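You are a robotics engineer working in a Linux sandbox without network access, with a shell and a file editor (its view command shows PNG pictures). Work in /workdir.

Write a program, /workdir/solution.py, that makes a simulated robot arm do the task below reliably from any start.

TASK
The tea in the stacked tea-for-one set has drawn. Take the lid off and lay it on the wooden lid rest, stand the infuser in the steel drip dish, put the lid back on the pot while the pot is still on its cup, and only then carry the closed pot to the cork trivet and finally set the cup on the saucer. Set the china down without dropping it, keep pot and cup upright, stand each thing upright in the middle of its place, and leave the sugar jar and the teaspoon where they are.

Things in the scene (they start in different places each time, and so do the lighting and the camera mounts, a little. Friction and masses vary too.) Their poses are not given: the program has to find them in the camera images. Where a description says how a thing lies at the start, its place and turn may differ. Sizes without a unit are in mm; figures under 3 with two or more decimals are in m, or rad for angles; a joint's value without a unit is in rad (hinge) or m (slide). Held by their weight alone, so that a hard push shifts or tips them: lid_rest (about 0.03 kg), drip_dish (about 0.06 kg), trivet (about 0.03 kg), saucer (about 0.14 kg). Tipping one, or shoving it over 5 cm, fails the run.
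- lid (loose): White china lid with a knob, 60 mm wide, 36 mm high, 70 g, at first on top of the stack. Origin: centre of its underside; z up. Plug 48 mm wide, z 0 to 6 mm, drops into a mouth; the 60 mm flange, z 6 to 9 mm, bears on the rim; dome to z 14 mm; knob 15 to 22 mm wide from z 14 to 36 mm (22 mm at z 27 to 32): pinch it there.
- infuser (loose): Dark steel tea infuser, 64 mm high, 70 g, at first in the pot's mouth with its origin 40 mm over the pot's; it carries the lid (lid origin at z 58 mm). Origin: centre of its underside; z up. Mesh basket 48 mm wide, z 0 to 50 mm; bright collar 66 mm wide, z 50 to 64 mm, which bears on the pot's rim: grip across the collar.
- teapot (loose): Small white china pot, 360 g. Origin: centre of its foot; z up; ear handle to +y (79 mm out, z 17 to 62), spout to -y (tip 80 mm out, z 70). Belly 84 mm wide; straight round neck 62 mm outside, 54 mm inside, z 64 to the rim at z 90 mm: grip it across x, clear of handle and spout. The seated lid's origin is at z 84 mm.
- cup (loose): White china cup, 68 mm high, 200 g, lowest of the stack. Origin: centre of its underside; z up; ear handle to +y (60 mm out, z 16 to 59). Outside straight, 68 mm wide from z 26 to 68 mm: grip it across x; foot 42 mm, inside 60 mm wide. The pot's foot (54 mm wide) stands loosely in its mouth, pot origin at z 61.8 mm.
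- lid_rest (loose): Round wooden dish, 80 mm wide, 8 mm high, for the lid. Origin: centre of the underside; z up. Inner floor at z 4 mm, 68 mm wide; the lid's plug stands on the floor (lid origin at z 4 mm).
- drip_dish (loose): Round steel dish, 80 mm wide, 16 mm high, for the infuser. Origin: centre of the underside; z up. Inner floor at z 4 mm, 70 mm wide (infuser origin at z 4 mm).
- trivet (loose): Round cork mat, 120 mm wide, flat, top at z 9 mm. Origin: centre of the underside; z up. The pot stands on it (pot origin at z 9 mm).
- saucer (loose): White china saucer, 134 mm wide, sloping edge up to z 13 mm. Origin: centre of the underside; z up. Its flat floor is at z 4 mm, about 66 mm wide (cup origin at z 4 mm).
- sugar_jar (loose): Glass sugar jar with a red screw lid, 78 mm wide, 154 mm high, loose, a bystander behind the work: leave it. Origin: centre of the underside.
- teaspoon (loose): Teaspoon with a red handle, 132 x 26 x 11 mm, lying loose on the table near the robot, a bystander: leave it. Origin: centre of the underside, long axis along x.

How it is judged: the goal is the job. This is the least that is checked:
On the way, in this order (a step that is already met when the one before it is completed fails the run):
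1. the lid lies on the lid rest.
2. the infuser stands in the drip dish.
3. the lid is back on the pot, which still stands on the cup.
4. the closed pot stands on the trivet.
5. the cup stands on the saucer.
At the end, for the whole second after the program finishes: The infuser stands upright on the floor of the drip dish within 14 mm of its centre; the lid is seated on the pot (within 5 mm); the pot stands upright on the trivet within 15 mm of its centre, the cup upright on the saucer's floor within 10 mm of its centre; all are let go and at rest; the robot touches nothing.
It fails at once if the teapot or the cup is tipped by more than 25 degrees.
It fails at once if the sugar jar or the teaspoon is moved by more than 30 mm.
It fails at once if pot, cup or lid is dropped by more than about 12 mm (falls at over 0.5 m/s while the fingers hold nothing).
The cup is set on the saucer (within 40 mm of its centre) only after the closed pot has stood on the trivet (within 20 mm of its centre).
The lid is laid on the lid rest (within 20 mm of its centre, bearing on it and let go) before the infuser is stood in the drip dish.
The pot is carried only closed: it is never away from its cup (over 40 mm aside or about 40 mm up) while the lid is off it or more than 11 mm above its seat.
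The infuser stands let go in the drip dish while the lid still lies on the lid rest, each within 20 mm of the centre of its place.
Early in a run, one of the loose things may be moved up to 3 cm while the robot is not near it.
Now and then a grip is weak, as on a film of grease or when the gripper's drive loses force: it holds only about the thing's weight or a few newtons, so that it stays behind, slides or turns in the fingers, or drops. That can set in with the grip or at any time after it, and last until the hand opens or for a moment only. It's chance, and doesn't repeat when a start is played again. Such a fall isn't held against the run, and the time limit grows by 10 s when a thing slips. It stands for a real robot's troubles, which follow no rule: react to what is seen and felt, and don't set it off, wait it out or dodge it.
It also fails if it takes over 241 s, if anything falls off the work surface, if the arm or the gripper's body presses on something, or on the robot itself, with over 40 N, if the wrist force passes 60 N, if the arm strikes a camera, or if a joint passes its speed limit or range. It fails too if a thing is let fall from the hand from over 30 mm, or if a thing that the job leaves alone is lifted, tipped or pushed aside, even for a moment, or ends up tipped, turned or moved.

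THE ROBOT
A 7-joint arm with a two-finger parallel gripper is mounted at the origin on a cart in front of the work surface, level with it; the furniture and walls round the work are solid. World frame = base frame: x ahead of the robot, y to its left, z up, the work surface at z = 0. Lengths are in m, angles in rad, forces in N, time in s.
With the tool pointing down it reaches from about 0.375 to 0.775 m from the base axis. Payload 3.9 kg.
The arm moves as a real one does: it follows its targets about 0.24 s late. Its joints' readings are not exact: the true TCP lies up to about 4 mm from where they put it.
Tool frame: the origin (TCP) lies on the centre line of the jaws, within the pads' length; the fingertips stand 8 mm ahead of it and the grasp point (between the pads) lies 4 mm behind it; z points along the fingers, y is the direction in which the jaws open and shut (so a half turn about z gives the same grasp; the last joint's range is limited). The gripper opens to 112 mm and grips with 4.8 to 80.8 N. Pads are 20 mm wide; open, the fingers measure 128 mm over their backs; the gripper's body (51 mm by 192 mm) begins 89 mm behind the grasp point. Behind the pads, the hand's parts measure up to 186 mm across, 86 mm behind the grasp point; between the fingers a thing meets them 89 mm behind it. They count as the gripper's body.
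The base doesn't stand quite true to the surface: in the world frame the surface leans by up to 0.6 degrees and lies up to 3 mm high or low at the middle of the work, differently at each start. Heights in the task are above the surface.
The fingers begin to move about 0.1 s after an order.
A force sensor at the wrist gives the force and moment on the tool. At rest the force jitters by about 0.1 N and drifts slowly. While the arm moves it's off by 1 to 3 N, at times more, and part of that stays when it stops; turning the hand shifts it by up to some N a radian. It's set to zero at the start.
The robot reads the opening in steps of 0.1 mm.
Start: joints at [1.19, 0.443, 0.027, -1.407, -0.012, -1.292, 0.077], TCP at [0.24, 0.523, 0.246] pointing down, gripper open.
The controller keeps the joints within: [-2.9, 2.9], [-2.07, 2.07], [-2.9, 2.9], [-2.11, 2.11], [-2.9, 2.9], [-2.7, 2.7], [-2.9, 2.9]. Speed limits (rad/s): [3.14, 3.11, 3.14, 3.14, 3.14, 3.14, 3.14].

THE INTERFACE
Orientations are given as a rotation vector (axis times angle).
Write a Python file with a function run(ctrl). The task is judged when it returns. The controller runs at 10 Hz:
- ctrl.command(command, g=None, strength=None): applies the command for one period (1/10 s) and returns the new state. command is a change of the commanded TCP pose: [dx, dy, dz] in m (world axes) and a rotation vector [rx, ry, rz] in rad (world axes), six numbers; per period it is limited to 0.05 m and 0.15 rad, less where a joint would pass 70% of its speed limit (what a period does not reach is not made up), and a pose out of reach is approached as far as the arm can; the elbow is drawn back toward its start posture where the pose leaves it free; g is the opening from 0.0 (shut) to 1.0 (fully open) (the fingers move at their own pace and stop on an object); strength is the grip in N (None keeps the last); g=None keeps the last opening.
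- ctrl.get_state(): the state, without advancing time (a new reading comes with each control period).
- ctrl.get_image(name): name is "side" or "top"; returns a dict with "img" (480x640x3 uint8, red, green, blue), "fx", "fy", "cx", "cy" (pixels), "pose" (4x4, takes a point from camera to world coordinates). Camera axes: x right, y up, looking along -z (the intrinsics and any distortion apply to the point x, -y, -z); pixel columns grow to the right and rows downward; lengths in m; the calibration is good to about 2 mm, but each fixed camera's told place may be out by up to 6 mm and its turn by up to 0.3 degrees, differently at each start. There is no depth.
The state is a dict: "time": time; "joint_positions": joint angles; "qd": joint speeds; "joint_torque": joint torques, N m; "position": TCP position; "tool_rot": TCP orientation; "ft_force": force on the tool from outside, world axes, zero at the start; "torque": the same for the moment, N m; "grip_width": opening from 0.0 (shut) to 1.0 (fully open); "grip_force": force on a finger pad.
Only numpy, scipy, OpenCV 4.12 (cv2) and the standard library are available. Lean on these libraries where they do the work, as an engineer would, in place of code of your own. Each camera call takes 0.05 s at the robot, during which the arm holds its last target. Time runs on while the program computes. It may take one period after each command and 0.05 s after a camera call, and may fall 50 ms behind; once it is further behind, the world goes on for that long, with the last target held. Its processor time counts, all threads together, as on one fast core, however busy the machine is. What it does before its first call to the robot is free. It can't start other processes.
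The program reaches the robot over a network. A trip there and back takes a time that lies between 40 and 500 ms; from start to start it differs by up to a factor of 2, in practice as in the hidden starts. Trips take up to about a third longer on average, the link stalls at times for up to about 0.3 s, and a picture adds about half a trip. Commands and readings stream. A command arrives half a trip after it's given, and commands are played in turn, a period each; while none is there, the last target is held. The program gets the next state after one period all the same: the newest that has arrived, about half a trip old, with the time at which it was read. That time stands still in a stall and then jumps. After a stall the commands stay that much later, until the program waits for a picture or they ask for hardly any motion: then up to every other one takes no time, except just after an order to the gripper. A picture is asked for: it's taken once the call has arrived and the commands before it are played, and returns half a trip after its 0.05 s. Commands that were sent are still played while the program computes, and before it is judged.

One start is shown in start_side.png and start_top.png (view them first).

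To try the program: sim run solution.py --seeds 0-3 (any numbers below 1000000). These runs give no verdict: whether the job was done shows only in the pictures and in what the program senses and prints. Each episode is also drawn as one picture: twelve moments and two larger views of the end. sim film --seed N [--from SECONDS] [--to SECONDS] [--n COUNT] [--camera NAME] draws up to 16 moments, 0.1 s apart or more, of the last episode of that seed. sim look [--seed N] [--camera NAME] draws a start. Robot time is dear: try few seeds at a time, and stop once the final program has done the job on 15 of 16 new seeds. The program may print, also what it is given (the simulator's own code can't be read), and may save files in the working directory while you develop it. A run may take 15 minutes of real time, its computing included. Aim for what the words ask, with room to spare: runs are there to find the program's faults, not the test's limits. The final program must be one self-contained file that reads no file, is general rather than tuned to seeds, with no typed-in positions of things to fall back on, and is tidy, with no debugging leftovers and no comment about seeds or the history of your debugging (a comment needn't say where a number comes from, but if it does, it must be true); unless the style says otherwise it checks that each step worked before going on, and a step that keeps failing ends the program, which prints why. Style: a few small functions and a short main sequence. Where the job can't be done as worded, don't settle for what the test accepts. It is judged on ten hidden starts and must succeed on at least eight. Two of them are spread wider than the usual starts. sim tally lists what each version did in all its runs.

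View /workdir/start_side.png

View /workdir/start_top.png

```bash
cd /workdir; ls -la; sim --help; sim run --help; sim look --help; sim film --help; nproc; python3 -c "import cv2,scipy,numpy;print(cv2.__version__,scipy.__version__,numpy.__version__)"
```

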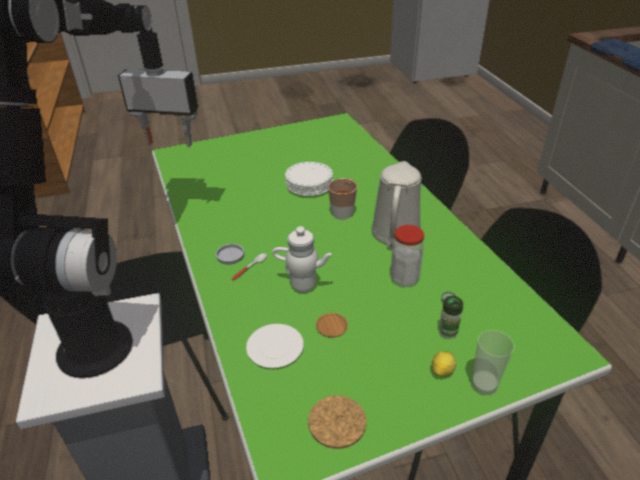

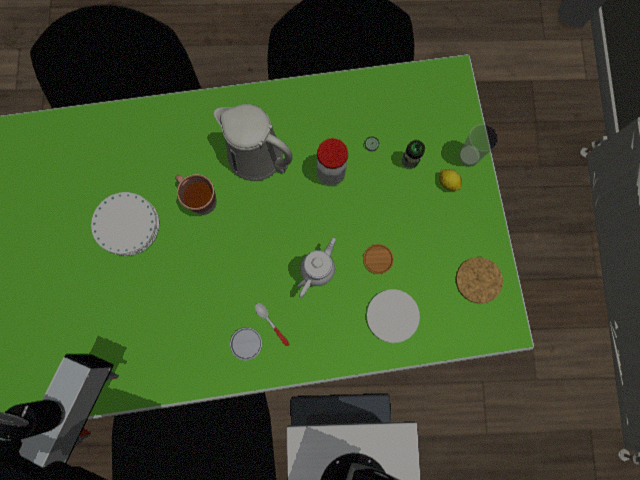

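```text
total 1020
drwxr-xr-x  3 agent agent   4096 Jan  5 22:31 .
drwxr-xr-x 23 root  root    4096 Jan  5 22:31 ..
drwxr-xr-x  2 agent agent   4096 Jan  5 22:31 pics
-rw-r--r--  1 agent agent 469555 Jan  1  1970 start_side.png
-rw-r--r--  1 agent agent 558528 Jan  1  1970 start_top.png
usage: sim [-h] {run,look,film,tally} ...

positional arguments:
  {run,look,film,tally}

options:
  -h, --help            show this help message and exit
usage: sim run [-h] [--seeds SEEDS] [--film] program

positional arguments:
  program

options:
  -h, --help     show this help message and exit
  --seeds SEEDS
  --film
usage: sim look [-h] [--seed SEED] [--camera CAMERA]

options:
  -h, --help       show this help message and exit
  --seed SEED
  --camera CAMERA
usage: sim film [-h] [--seed SEED] [--from START] [--to STOP] [--n N]
                [--camera CAMERA]

options:
  -h, --help       show this help message and exit
  --seed SEED
  --from START
  --to STOP
  --n N
  --camera CAMERA
4
4.12.0 1.16.1 2.3.5
```

```bash
cd /workdir; for s in 1 2 3 4 5 6; do sim look --seed $s; done; ls -la pics; sim tally
```

```text
picture: /workdir/pics/look_1.png
picture: /workdir/pics/look_2.png
picture: /workdir/pics/look_3.png
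picture: /workdir/pics/look_4.png
picture: /workdir/pics/look_5.png
picture: /workdir/pics/look_6.png
total 2796
drwxr-xr-x 2 agent agent   4096 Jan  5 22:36 .
drwxr-xr-x 3 agent agent   4096 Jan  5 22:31 ..
-rw-r--r-- 1 agent agent 469609 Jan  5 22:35 look_1.png
-rw-r--r-- 1 agent agent 472241 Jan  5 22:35 look_2.png
-rw-r--r-- 1 agent agent 473994 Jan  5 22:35 look_3.png
-rw-r--r-- 1 agent agent 467988 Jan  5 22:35 look_4.png
-rw-r--r-- 1 agent agent 479801 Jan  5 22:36 look_5.png
-rw-r--r-- 1 agent agent 476092 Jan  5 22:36 look_6.png
no runs yet
```

```bash
cd /workdir; mkdir -p looks; for s in 1 2 3 4 5 6 7 8 9 10 11 12; do for c in top side; do f=$(sim look --seed $s --camera $c | awk '{print $2}'); cp $f looks/${s}_$c.png; done; done; python3 -c "
import cv2,numpy as np
for c in ['top','side']:
  ims=[cv2.imread(f'looks/{s}_{c}.png') for s in range(1,13)]
  print(ims[0].shape)
  cv2.imwrite(f'm_{c}.png',np.vstack([np.hstack(ims[i:i+3]) for i in range(0,12,3)]))
"
```

View /workdir/m_top.png

View /workdir/m_side.png

```text
(480, 640, 3)
(480, 640, 3)
```

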